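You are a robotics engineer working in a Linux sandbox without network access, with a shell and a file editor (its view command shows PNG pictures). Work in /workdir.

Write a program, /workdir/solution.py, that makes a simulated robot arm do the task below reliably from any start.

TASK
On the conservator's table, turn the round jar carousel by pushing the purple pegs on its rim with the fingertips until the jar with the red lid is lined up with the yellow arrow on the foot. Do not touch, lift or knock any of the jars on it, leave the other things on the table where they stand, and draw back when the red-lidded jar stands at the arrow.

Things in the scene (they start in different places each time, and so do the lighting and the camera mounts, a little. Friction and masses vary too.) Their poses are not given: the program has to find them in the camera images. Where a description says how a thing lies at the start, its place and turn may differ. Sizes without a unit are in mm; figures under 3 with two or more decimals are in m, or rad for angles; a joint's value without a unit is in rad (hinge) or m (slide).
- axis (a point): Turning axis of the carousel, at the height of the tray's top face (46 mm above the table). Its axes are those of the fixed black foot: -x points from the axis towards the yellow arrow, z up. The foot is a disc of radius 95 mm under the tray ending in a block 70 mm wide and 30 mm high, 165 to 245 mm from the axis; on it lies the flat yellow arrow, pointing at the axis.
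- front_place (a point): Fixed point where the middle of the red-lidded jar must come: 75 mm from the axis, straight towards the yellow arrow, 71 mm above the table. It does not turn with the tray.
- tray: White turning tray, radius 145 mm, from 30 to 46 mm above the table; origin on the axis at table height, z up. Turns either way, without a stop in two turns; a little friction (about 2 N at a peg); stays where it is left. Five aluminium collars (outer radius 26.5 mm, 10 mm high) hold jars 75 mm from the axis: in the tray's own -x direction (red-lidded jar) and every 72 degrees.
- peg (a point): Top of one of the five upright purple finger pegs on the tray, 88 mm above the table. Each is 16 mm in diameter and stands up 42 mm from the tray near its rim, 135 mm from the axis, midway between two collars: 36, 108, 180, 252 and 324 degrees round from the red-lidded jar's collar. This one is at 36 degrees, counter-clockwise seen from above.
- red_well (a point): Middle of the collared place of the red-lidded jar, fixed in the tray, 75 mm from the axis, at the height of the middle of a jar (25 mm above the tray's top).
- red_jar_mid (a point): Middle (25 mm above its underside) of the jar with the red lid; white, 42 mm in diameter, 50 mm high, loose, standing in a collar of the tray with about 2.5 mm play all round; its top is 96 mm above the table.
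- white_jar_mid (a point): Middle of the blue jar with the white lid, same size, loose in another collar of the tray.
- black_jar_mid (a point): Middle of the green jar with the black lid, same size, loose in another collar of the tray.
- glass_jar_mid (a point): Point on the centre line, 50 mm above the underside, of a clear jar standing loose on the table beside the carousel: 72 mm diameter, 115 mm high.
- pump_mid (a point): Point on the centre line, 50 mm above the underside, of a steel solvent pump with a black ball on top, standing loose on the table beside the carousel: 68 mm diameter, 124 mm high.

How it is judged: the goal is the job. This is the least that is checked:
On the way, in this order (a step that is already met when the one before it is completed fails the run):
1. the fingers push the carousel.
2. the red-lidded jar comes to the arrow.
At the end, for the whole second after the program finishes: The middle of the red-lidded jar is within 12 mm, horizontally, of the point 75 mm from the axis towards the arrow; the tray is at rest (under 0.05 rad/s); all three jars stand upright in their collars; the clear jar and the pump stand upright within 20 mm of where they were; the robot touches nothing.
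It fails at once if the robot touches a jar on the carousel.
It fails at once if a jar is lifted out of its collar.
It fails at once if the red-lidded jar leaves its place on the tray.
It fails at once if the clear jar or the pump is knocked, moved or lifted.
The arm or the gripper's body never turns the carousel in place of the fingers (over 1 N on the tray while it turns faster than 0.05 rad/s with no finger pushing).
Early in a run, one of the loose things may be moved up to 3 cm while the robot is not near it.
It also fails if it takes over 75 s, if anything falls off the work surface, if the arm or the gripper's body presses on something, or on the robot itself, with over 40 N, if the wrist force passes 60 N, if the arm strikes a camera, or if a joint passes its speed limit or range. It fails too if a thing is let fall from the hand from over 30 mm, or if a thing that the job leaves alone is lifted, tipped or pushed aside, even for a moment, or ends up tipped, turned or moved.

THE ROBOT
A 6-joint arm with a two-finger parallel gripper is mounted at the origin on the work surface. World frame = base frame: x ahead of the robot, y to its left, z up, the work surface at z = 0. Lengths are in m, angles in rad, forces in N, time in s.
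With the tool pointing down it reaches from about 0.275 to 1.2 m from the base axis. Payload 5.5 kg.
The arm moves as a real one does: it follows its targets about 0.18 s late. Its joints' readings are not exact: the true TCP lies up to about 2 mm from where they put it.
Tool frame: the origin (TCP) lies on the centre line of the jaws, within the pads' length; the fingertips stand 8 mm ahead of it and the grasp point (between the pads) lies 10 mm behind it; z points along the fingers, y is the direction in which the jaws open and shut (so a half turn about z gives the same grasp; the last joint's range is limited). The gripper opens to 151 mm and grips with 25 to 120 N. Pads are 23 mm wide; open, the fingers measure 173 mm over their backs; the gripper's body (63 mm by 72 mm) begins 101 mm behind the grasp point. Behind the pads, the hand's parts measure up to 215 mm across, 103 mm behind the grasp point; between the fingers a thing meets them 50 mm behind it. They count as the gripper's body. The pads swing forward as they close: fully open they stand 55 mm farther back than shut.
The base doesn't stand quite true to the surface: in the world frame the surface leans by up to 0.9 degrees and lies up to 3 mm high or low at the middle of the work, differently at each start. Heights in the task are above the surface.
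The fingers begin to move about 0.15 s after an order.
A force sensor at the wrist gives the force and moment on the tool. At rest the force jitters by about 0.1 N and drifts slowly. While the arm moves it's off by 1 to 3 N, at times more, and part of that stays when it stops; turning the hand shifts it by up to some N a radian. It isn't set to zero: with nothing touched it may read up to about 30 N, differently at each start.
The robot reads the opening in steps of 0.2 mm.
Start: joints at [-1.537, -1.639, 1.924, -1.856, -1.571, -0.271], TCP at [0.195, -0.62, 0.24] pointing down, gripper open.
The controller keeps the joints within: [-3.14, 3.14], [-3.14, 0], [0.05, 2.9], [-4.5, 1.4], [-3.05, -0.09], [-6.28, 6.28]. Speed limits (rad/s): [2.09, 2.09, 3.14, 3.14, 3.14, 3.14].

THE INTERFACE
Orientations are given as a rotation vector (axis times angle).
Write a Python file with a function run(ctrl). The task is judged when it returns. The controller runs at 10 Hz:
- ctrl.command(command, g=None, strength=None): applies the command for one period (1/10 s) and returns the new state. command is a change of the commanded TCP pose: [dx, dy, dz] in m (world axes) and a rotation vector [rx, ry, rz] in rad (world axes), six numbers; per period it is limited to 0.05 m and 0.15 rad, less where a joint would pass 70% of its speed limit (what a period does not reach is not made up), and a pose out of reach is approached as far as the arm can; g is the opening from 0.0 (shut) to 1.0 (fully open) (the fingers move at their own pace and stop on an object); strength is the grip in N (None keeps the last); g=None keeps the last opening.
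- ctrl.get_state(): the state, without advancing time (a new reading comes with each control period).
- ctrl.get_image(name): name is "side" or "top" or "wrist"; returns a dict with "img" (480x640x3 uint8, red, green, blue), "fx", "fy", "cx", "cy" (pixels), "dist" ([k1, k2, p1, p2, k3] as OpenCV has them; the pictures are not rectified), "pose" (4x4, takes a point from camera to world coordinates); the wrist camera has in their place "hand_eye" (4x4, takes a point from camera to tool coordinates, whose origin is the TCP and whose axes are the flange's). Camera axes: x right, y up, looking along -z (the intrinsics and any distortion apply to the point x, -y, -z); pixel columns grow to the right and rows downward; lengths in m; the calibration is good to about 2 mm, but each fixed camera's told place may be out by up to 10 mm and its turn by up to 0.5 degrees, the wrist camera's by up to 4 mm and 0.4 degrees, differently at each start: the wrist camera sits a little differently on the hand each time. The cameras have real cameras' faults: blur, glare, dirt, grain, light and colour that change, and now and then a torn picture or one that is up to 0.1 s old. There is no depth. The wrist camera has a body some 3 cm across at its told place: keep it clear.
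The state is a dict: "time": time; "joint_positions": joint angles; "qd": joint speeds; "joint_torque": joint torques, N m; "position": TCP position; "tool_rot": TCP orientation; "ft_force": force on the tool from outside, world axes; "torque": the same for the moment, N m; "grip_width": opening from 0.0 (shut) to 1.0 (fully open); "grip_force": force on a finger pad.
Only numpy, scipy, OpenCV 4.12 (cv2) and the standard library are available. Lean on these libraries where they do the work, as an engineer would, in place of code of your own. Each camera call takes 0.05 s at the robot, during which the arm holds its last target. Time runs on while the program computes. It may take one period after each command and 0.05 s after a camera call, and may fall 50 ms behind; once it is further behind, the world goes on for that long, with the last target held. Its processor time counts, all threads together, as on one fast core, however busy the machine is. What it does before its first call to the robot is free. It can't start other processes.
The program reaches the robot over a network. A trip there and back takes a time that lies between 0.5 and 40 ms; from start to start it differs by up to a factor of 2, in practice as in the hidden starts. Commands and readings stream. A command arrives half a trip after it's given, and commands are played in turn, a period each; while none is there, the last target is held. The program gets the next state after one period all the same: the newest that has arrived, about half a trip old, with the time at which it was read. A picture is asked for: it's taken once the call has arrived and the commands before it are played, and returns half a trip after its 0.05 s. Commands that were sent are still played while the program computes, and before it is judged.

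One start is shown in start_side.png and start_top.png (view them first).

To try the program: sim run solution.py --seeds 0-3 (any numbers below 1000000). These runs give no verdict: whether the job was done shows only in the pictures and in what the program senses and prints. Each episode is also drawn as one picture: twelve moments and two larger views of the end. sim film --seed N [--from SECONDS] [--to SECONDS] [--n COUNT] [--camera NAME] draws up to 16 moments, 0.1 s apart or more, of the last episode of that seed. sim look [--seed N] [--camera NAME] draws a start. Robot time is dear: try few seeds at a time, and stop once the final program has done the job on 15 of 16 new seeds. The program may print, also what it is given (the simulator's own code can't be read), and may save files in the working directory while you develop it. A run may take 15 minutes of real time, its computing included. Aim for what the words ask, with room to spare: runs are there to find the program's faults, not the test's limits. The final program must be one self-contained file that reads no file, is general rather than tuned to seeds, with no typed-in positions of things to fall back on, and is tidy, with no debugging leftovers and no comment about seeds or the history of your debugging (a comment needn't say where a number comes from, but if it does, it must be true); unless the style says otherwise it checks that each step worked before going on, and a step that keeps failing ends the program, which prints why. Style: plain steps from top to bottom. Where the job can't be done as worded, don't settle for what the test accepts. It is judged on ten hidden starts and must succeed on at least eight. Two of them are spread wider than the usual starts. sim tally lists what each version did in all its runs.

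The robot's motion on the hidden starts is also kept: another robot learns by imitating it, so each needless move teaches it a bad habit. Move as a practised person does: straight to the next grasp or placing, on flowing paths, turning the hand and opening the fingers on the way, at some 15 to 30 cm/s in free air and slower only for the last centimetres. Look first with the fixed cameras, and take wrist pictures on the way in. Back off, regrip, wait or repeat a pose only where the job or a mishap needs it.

View /workdir/start_side.png

View /workdir/start_top.png

```bash
cd /workdir; ls -la; sim --help; sim run --help; sim look --help; sim film --help; nproc; python3 -c "import cv2,scipy,matplotlib;print(cv2.__version__)"
```

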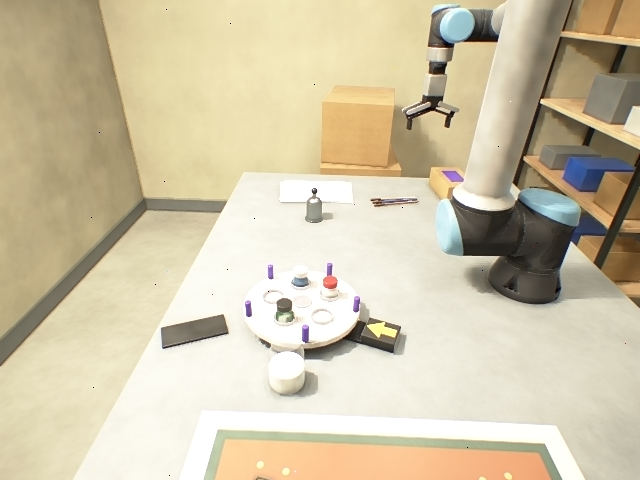

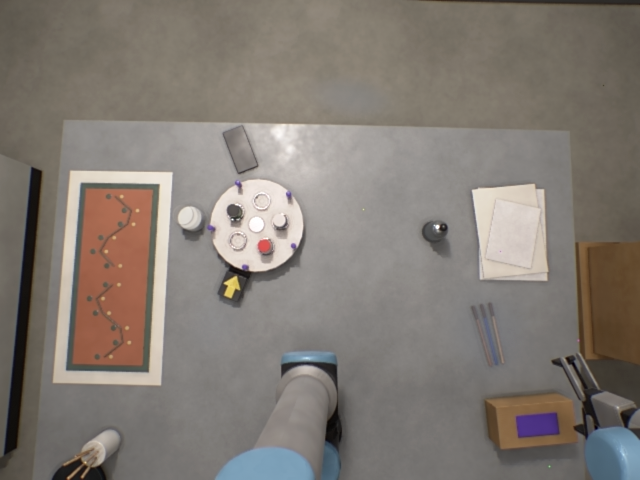

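```text
total 596
drwxr-xr-x  3 agent agent   4096 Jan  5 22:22 .
drwxr-xr-x 23 root  root    4096 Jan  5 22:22 ..
drwxr-xr-x  2 agent agent   4096 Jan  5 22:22 pics
-rw-r--r--  1 agent agent 307424 Jan  1  1970 start_side.png
-rw-r--r--  1 agent agent 283982 Jan  1  1970 start_top.png
usage: sim [-h] {run,look,film,tally} ...

positional arguments:
  {run,look,film,tally}

options:
  -h, --help            show this help message and exit
usage: sim run [-h] [--seeds SEEDS] [--film] program

positional arguments:
  program

options:
  -h, --help     show this help message and exit
  --seeds SEEDS
  --film
usage: sim look [-h] [--seed SEED] [--camera CAMERA]

options:
  -h, --help       show this help message and exit
  --seed SEED
  --camera CAMERA
usage: sim film [-h] [--seed SEED] [--from START] [--to STOP] [--n N]
                [--camera CAMERA]

options:
  -h, --help       show this help message and exit
  --seed SEED
  --from START
  --to STOP
  --n N
  --camera CAMERA
4
Traceback (most recent call last):
  File "<string>", line 1, in <module>
    import cv2,scipy,matplotlib;print(cv2.__version__)
    ^^^^^^^^^^^^^^^^^^^^^^^^^^^
ModuleNotFoundError: No module named 'matplotlib'
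```

```bash
cd /workdir; for s in 1 2 3 4 5 6; do sim look --seed $s; done; sim look --seed 1 --camera wrist; ls pics; sim tally
```

```text
picture: /workdir/pics/look_1.png
picture: /workdir/pics/look_2.png
picture: /workdir/pics/look_3.png
picture: /workdir/pics/look_4.png
picture: /workdir/pics/look_5.png
picture: /workdir/pics/look_6.png
picture: /workdir/pics/look_7.png
look_1.png
look_2.png
look_3.png
look_4.png
look_5.png
look_6.png
look_7.png
no runs yet
```

```bash
cd /workdir; python3 -c "
import cv2,numpy as np
I=[cv2.imread(f'pics/look_{i}.png') for i in range(1,8)]
print([i.shape for i in I])
cv2.imwrite('m.png',np.vstack([np.hstack(I[0:2]),np.hstack(I[2:4]),np.hstack(I[4:6])]))"
```

View /workdir/m.png

View /workdir/pics/look_7.png

```text
[(480, 640, 3), (480, 640, 3), (480, 640, 3), (480, 640, 3), (480, 640, 3), (480, 640, 3), (480, 640, 3)]
```

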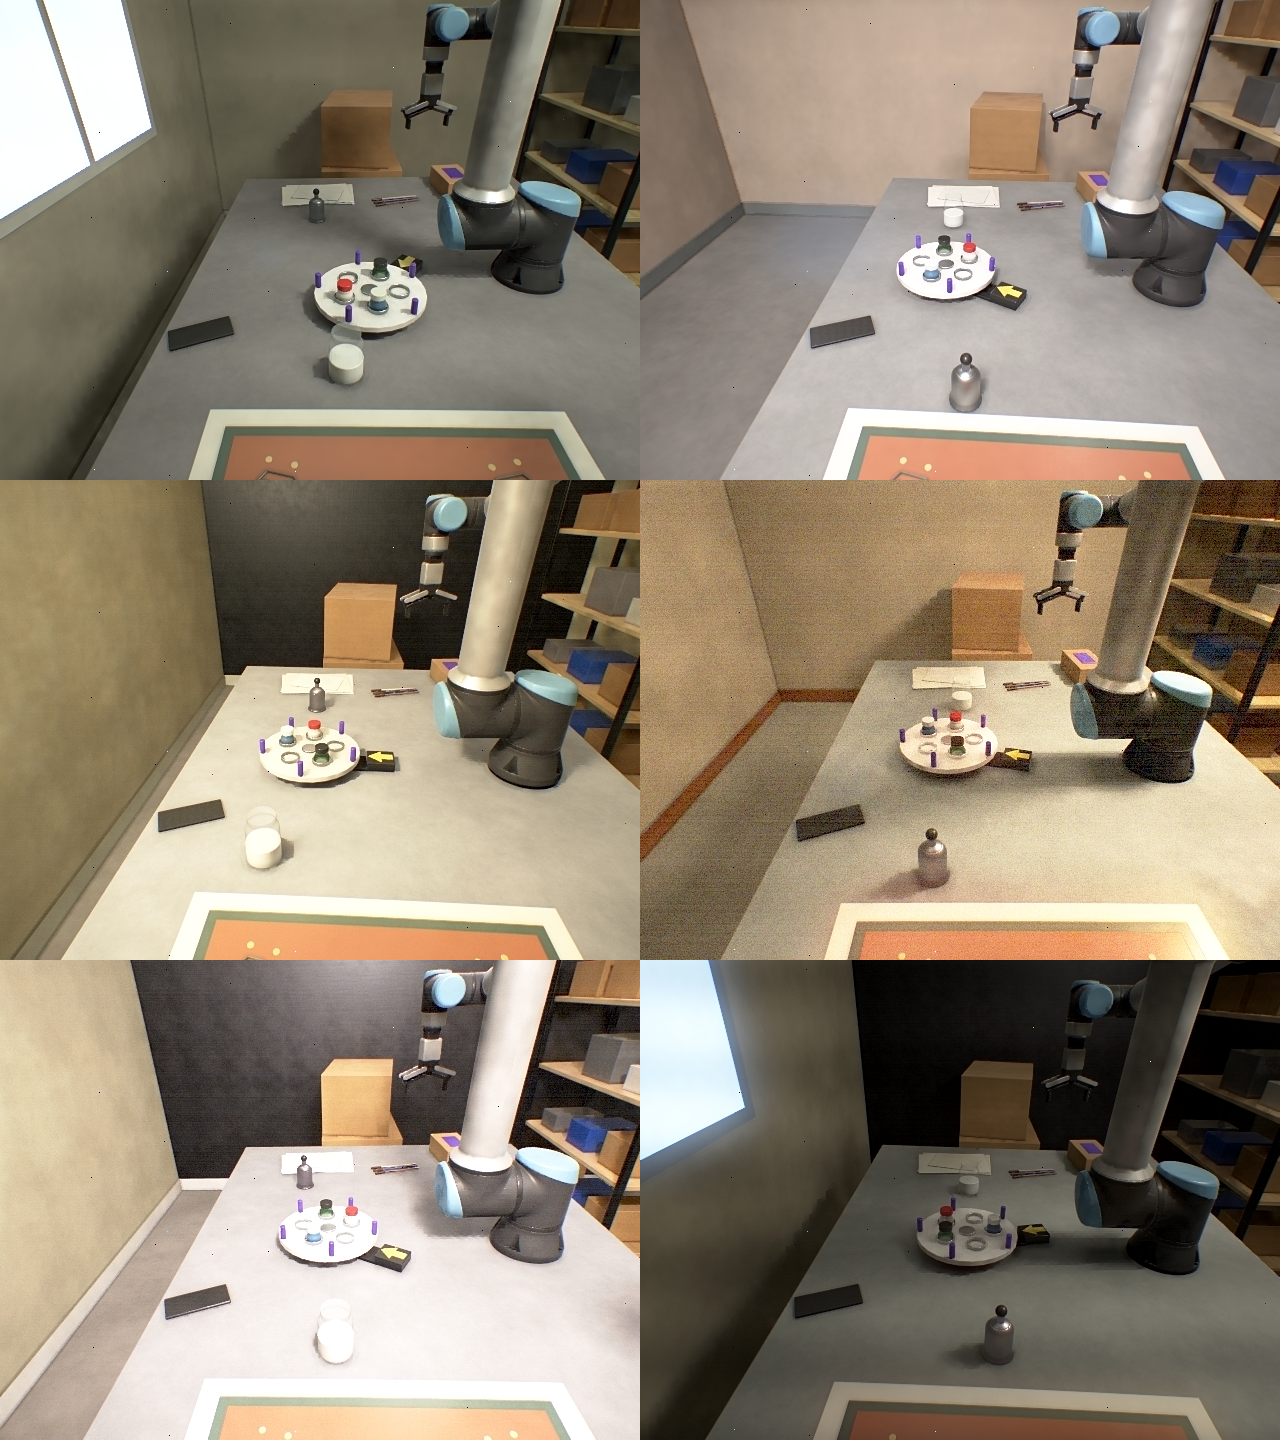

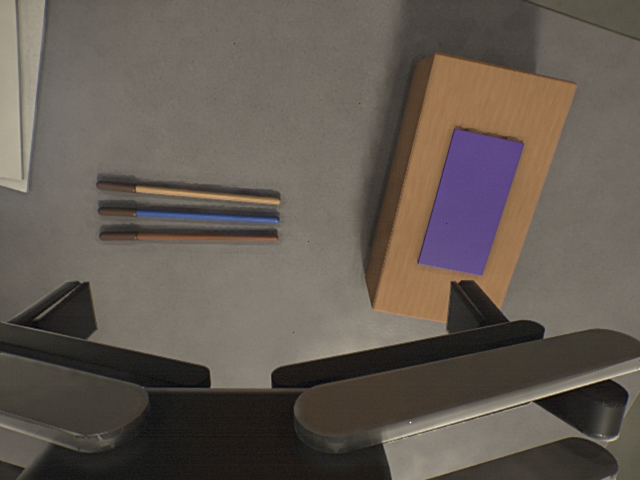

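```bash
cd /workdir; mkdir -p looks data; for s in $(seq 1 24); do for c in top side; do p=$(sim look --seed $s --camera $c | awk '{print $2}'); mv $p looks/${c}_$s.png; done; done
python3 -c "
import cv2,numpy as np
I=[cv2.imread(f'looks/top_{i}.png')[100:380,120:520] for i in range(1,25)]
cv2.imwrite('m.png',np.vstack([np.hstack(I[k*4:k*4+4]) for k in range(6)]))"
cat > probe.py <<'E'
import numpy as np, pickle, time
def run(ctrl):
    s=ctrl.get_state(); print(s)
    d={n:ctrl.get_image(n) for n in ('top','side','wrist')}
    for n in d: print(n,{k:v for k,v in d[n].items() if k!='img'})
    d['s']=s
    for i in range(25):
        s=ctrl.command([0]*6,g=0.0); print(s['time'],s['grip_width'],s['position'],s['grip_force'])
    d['closed']={n:ctrl.get_image(n) for n in ('top','side','wrist')}
    pickle.dump(d,open('data/probe.pkl','wb'))
E
sim run probe.py --seeds 1
```

View /workdir/m.png

```text
seed 1: ran (4.34 s)
  peaks (forces smoothed over 0.04 s; joint_speed as a share of its limit): {'wrist_N': 0.23, 'joint_speed': 0.0}
  printed:
    {'time': 0.0, 'joint_positions': array([-1.53699493, -1.63868648,  1.92420534, -1.85631981, -1.57079205,
           -0.27098543]), 'qd': array([-2.67028127e-04,  4.00013279e-04, -2.22567984e-03,  6.34173792e-06,
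            4.15448525e-03,  1.83675642e-03]), 'joint_torque': array([ 5.33913113e-01, -4.03084217e+01, -4.71854283e+01, -4.52510653e+00,
            4.09885093e-02,  3.69559452e-03]), 'position': array([ 0.19506809, -0.62006241,  0.24000121]), 'tool_rot': array([ 2.53291969e+00, -1.85847143e+00,  9.77047238e-06]), 'ft_force': array([  2.22663727, -13.89802079,  -6.34271652]), 'torque': array([ 0.04130166, -0.00662642,  0.03916961]), 'grip_force': 0.0, 'grip_width': 0.9998938992042441}
    top {'fx': 390.11, 'fy': 389.63, 'cx': 318.37, 'cy': 241.48, 'dist': array([-5.351e-02,  6.217e-02,  3.000e-05,  8.800e-04, -2.040e-02]), 'pose': array([[-0.02026163,  0.99202439, -0.12440693,  0.43756706],
           [-0.99978718, -0.02058699, -0.00133014,  0.00763753],
           [-0.00388069,  0.1243535 ,  0.99223039,  1.23320837],
           [ 0.        ,  0.        ,  0.        ,  1.        ]])}
    side {'fx': 405.6, 'fy': 405.6, 'cx': 321.8, 'cy': 253.4, 'dist': array([0.028, 0.   , 0.   , 0.   , 0.   ]), 'pose': array([[-0.99980398,  0.00501575, -0.01915314,  0.56565029],
           [-0.01908247, -0.502013  ,  0.86464953,  1.00161042],
           [-0.00527826,  0.86484553,  0.50201031,  0.65840591],
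           [ 0.        ,  0.        ,  0.        ,  1.        ]])}
    wrist {'fx': 438.15999999999997, 'fy': 437.0, 'cx': 319.5, 'cy': 239.5, 'dist': array([-0.06945,  0.055  ,  0.     ,  0.     ,  0.     ]), 'hand_eye': array([[ 3.94017625e-04,  9.53715792e-01,  3.00709217e-01,
             8.07102226e-02],
           [ 9.99999781e-01, -5.35664570e-04,  3.88595408e-04,
             1.92089470e-02],
           [ 5.31688851e-04,  3.00708998e-01, -9.53715794e-01,
            -2.16723448e-01],
           [ 0.00000000e+00,  0.00000000e+00,  0.00000000e+00,
             1.00000000e+00]])}
    0.35 0.9998938992042441 [ 0.19506831 -0.62007785  0.24002725] 0.0
    0.45 0.9966047745358091 [ 0.19506334 -0.62005777  0.24001639] 0.0
    0.55 0.9275331564986737 [ 0.19504023 -0.62008838  0.24001672] 0.0
    0.65 0.8337931034482761 [ 0.19507919 -0.62004471  0.23998769] 0.0
    0.75 0.7170291777188329 [ 0.19506447 -0.62004061  0.23999525] 0.0
    0.85 0.5821750663129974 [ 0.19507196 -0.62007702  0.2399994 ] 0.0
    0.95 0.47198938992042444 [ 0.1950673  -0.62004617  0.23996947] 0.0
    1.05 0.3650928381962865 [ 0.19506327 -0.62006196  0.24002366] 0.0
    1.15 0.2598408488063661 [ 0.19505307 -0.6200568   0.23996403] 0.0
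    1.25 0.15294429708222815 [ 0.19505062 -0.62006361  0.24000703] 0.0
    1.35 0.0476923076923077 [ 0.1950247  -0.62004065  0.23999122] 0.0
    1.45 0.0 [ 0.19506412 -0.62007459  0.24004896] 0.0
    1.55 0.0 [ 0.19508027 -0.62005638  0.24001033] 0.0
    1.65 0.0 [ 0.19508048 -0.62005774  0.24002314] 0.0
    1.75 -0.0 [ 0.19507593 -0.62006444  0.24002961] 0.0
    1.85 0.0 [ 0.19508287 -0.62005498  0.24002136] 0.0
    1.95 0.0 [ 0.19505939 -0.62005579  0.24001011] 0.0
    2.05 0.0 [ 0.19507051 -0.62004105  0.23998305] 0.0
    2.15 0.0 [ 0.19506054 -0.62006834  0.24002622] 0.0
    2.25 -0.0 [ 0.19503967 -0.62005542  0.2400226 ] 0.0
    2.35 0.0 [ 0.19505655 -0.62007143  0.24002245] 0.0
    2.45 0.0 [ 0.19506062 -0.62007095  0.24000906] 0.0
    2.55 0.0 [ 0.19506151 -0.62005939  0.24001256] 0.0
    2.65 0.0 [ 0.19505236 -0.62005684  0.24001919] 0.0
    2.75 0.0 [ 0.19507951 -0.62005701  0.24001551] 0.0
seed 1 drawn, picture: /workdir/pics/film_1_1.png
1 run
```

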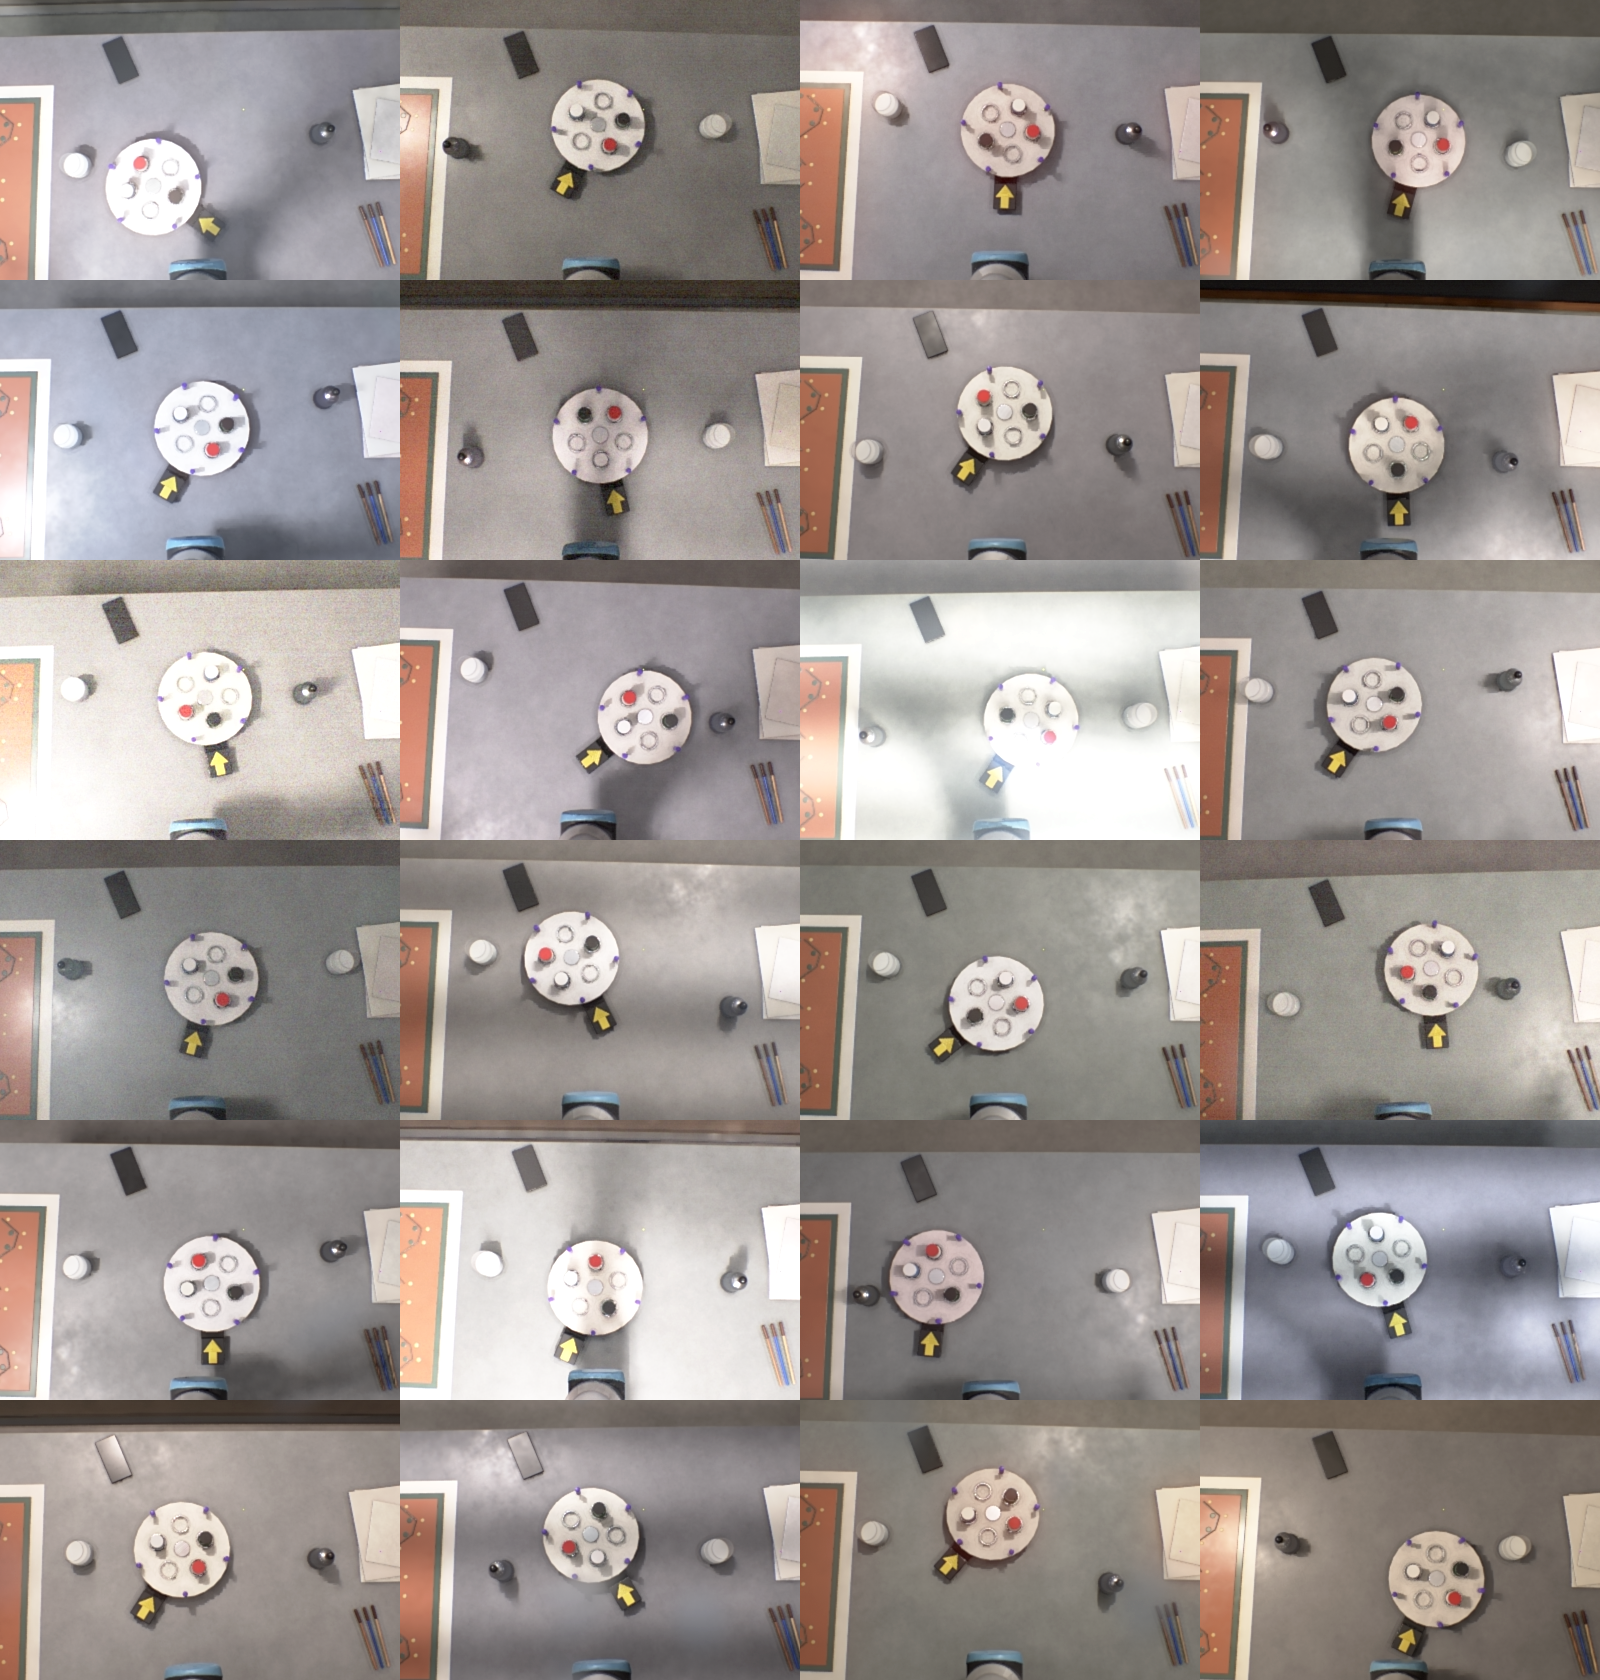

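```bash
cd /workdir; python3 -c "
import cv2,numpy as np,pickle
d=pickle.load(open('data/probe.pkl','rb'))
c=d['closed']
f=lambda a:cv2.resize(a,(640,480),interpolation=cv2.INTER_CUBIC)
m=np.vstack([np.hstack([c['wrist']['img'],f(c['side']['img'][30:150,350:510])]),np.hstack([f(c['top']['img'][330:450,480:640]),f(d['side']['img'][30:150,350:510])])])
cv2.imwrite('m.png',m[...,::-1])"
```

View /workdir/m.png

View /workdir/pics/film_1_1.png

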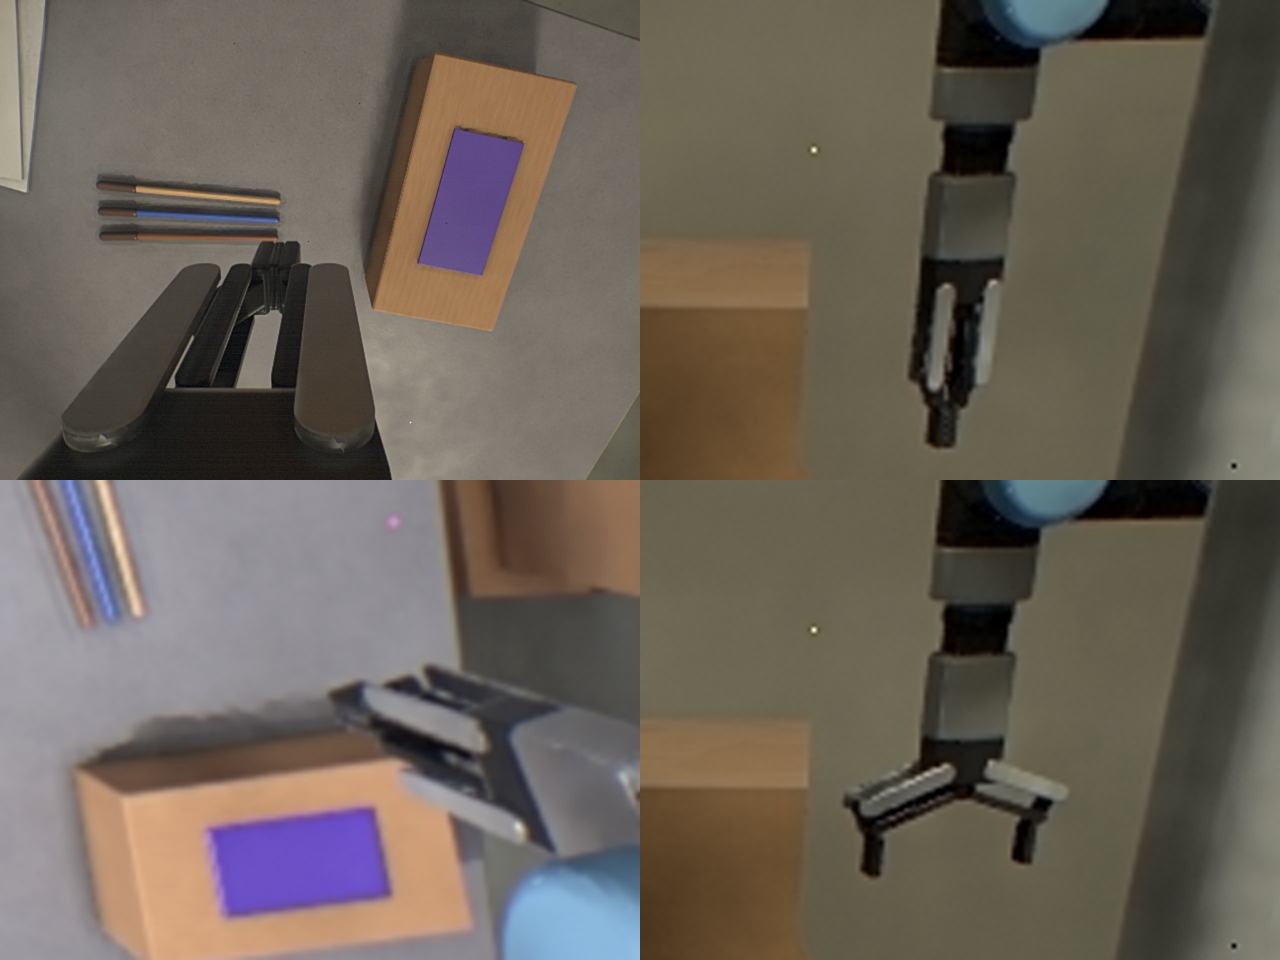

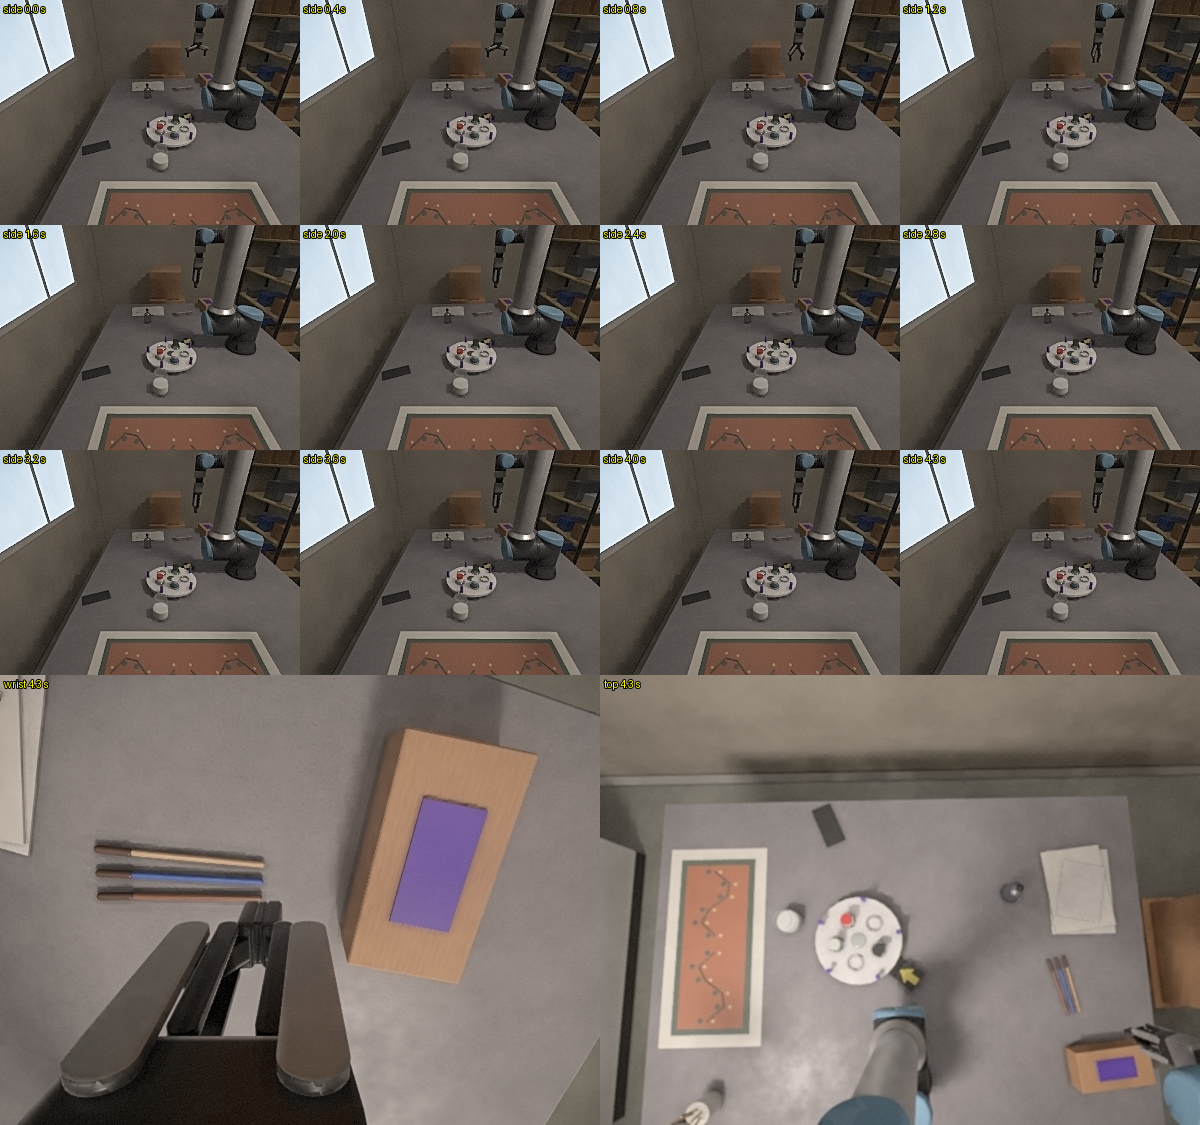

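```bash
cd /workdir; time (for s in $(seq 25 90); do for c in top side; do p=$(sim look --seed $s --camera $c | awk '{print $2}'); mv $p looks/${c}_$s.png; done; done)
python3 -c "
import cv2,numpy as np,pickle
d=pickle.load(open('data/probe.pkl','rb'))
w=d['wrist'];H=w['hand_eye'];K=np.array([[w['fx'],0,w['cx']],[0,w['fy'],w['cy']],[0,0,1]])
def ray(u,v):
    x,y=cv2.undistortPoints(np.array([[[u,v]]],float),K,w['dist'])[0,0];return H[:3,:3]@[x,-y,-1]
for n,(u,v) in dict(tipL=(260,241),tipR=(299,241),linkL=(203,263),linkR=(331,263),linkLo=(184,272),linkRo=(350,275),baseL=(100,420),baseR=(335,420),openTipL=(90,282),openTipR=(451,281)).items():
    r=ray(u,v)
    print(n,[np.round(1000*(H[:3,3]+r*(x-H[0,3])/r[0]),1) for x in (.0115,.016,.02,.024)])
I=[cv2.imread(f'looks/top_{i}.png')[100:380:,120:520] for i in range(25,91)]
I=[cv2.resize(i,None,fx=.7,fy=.7,interpolation=cv2.INTER_AREA) for i in I]
cv2.imwrite('m.png',np.vstack([np.hstack(I[k*6:k*6+6]) for k in range(11)]))"
```

View /workdir/m.png

```text
tipL [array([ 11.5, -11.8,   0.1]), array([ 16. ,  -9.8, -14. ]), array([ 20. ,  -8. , -26.5]), array([ 24. ,  -6.2, -39. ])]
tipR [array([11.5,  8.5,  0.2]), array([ 16. ,   9.2, -13.9]), array([ 20. ,   9.8, -26.5]), array([ 24. ,  10.4, -39. ])]
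linkL [array([ 11.5, -33.3, -32.6]), array([ 16. , -29.9, -44.6]), array([ 20. , -26.9, -55.2]), array([ 24. , -23.9, -65.9])]
linkR [array([ 11.5,  24.3, -32.4]), array([ 16. ,  24. , -44.4]), array([ 20. ,  23.7, -55. ]), array([ 24. ,  23.4, -65.7])]
linkLo [array([ 11.5, -38.7, -43.6]), array([ 16. , -35. , -54.9]), array([ 20. , -31.6, -64.9]), array([ 24. , -28.3, -74.9])]
linkRo [array([ 11.5,  31.9, -46.7]), array([ 16. ,  31.1, -57.7]), array([ 20. ,  30.3, -67.6]), array([ 24. ,  29.6, -77.4])]
baseL [array([  11.5,  -31.1, -135.3]), array([  16. ,  -27.9, -140.6]), array([  20. ,  -25. , -145.3]), array([  24.,  -22., -150.])]
baseR [array([  11.5,   22.7, -134.7]), array([  16. ,   22.5, -140. ]), array([  20. ,   22.3, -144.8]), array([  24. ,   22.1, -149.5])]
openTipL [array([ 11.5, -74. , -54.9]), array([ 16. , -68. , -65.5]), array([ 20. , -62.6, -74.8]), array([ 24. , -57.2, -84.2])]
openTipR [array([ 11.5,  72.5, -53.3]), array([ 16. ,  69. , -63.9]), array([ 20. ,  66. , -73.4]), array([ 24. ,  62.9, -82.8])]

real	3m42.387s
user	0m3.839s
sys	0m0.858s
```

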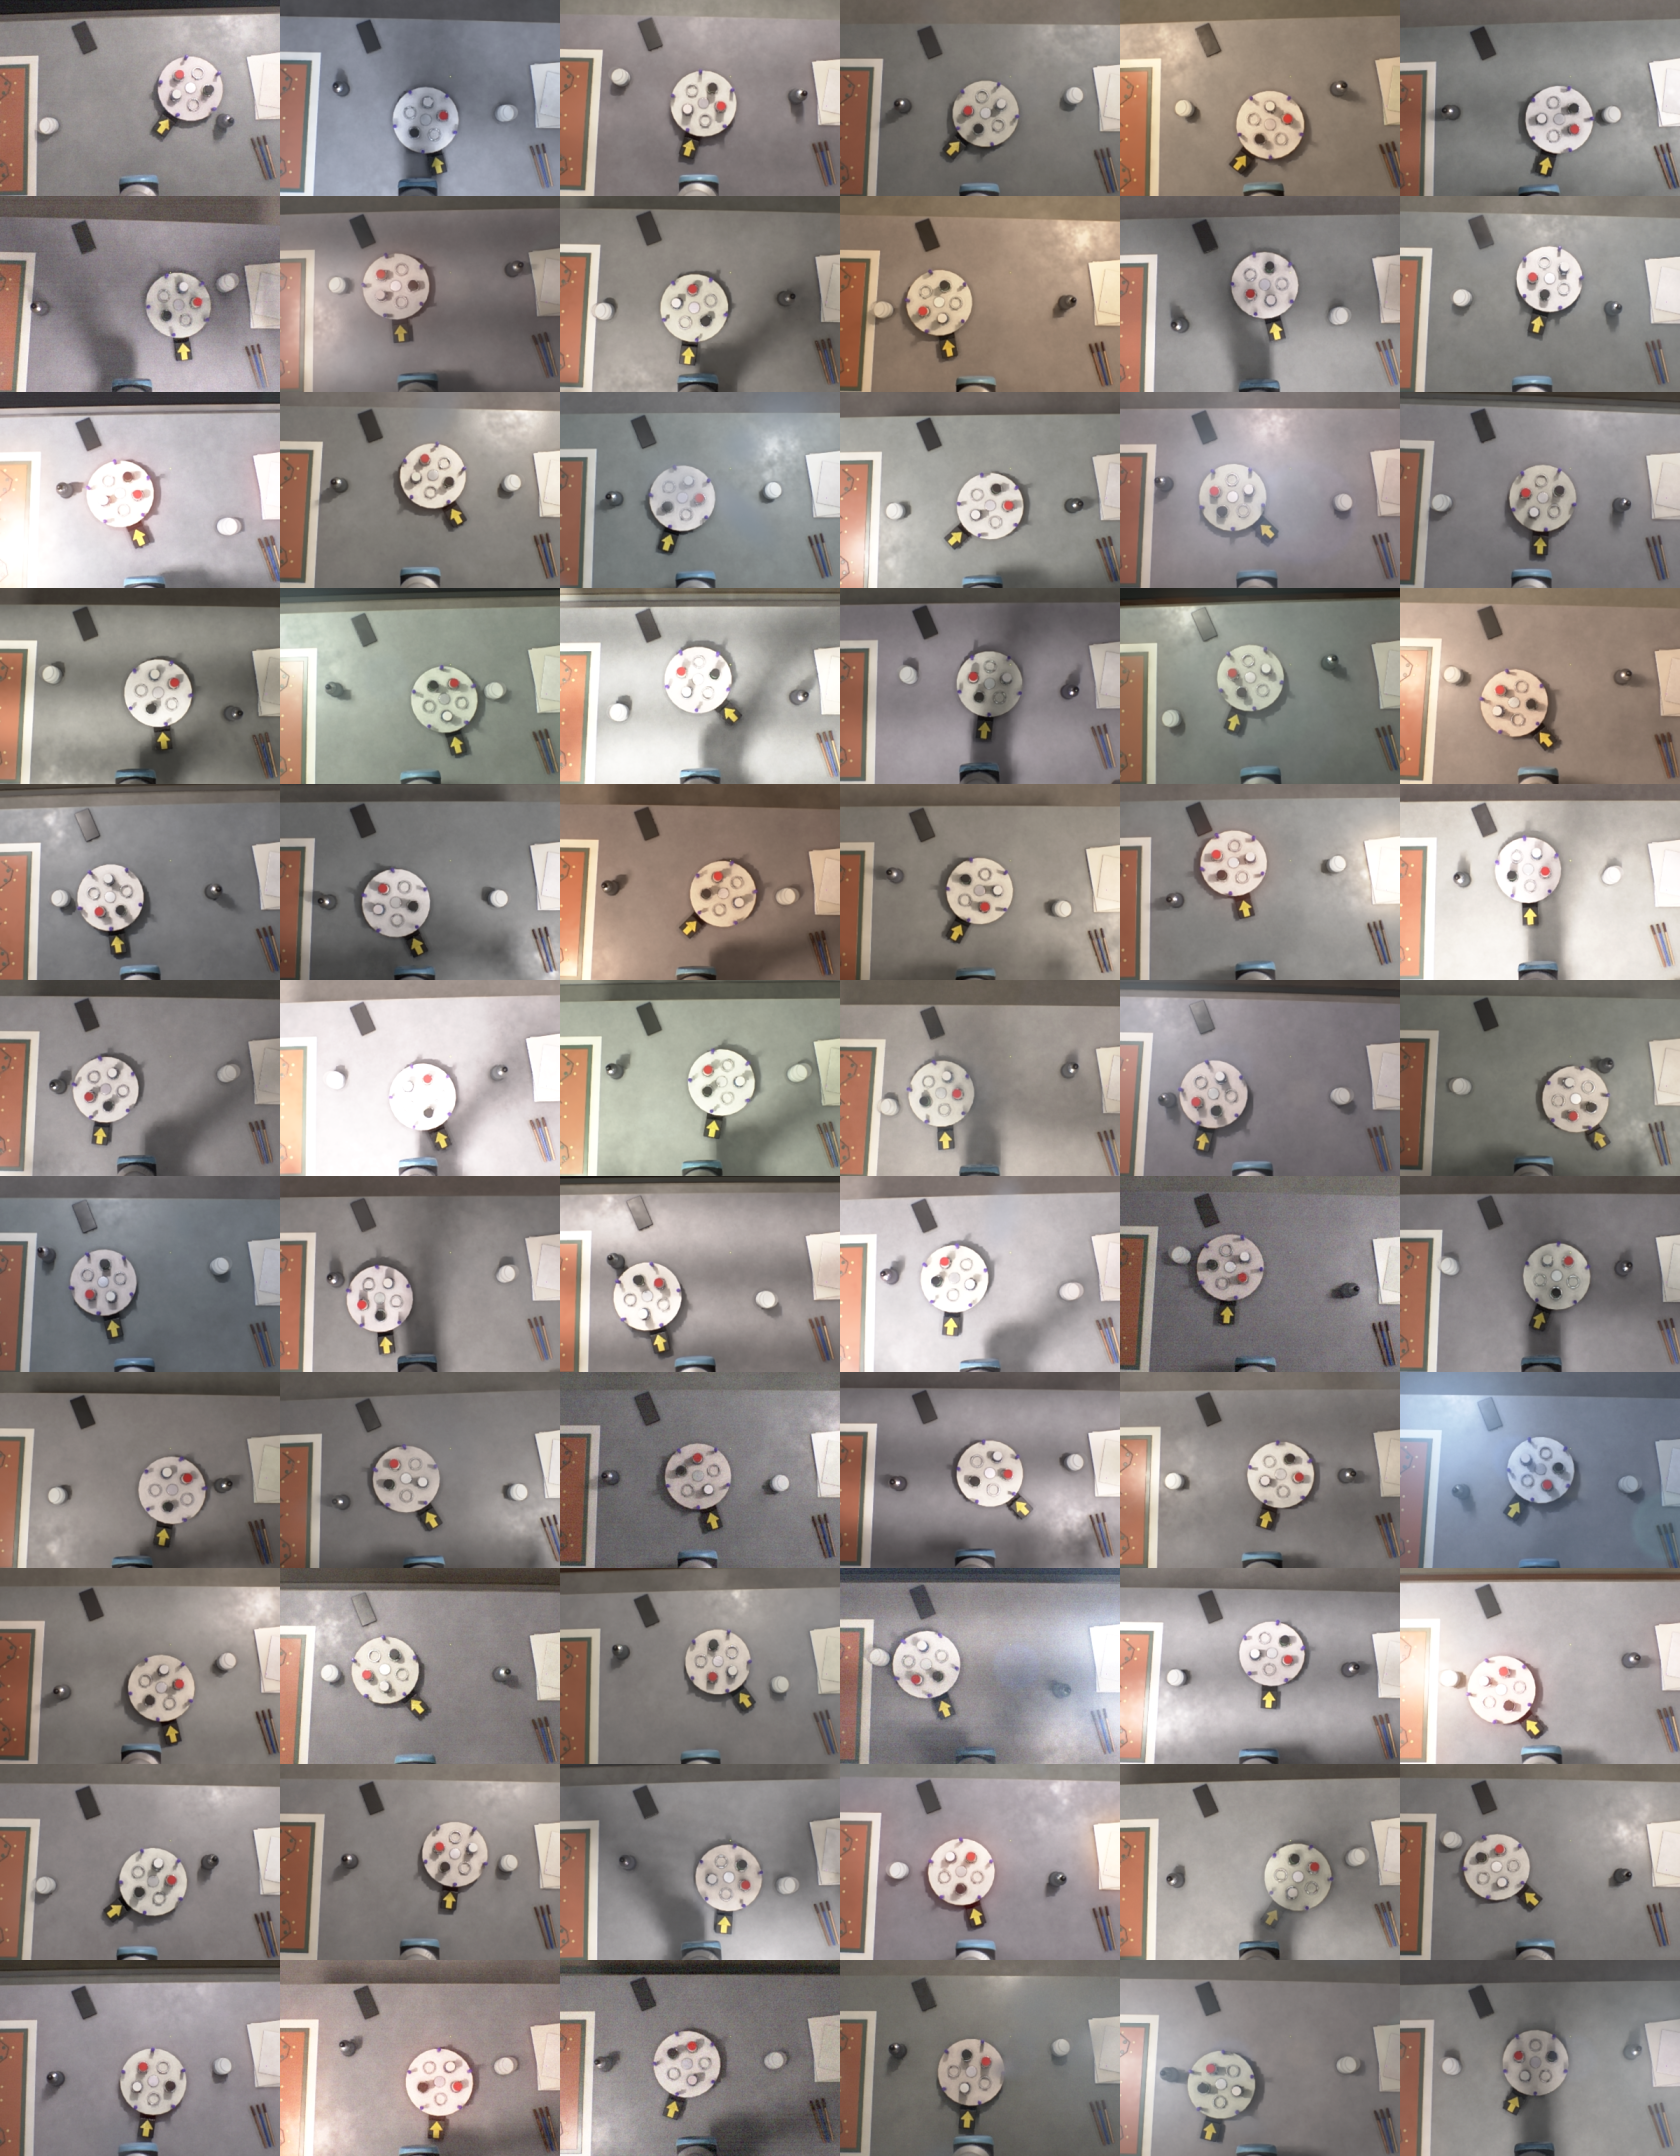

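```bash
cd /workdir; cat > t0.py <<'E'
import cv2,numpy as np
def maps(img):
    f=cv2.GaussianBlur(img,(0,0),1.0).astype(np.float32)
    g=np.median(f[::8,::8].reshape(-1,3),axis=0)
    f*=(g.mean()/g)
    r,gr,b=cv2.split(f)
    n=(r+gr+b)/3+40
    return np.minimum(b-gr,np.minimum(2*(b-r),4*(r-gr)+0.5*(b-gr)))/n, (np.minimum(r-gr,r-b)-1.5*np.abs(gr-b))/n, (np.minimum(r,gr)-b-0.7*np.abs(r-gr))/n
rows=[]
for s in (4,6,9,11,37,41,56,72,76):
    row=[]
    for c in('top','side'):
        im=cv2.imread(f'looks/{c}_{s}.png')
        p,r,y=maps(im[...,::-1].copy())
        v=np.clip(np.dstack([p,y,r])*600,0,255).astype(np.uint8)
        sl=(slice(150,370),slice(110,510)) if c=='top' else (slice(170,390),slice(120,520))
        row+=[im[sl],v[sl]]
    rows.append(np.hstack(row))
cv2.imwrite('m.png',np.vstack(rows))
E
python3 t0.py
```

View /workdir/m.png

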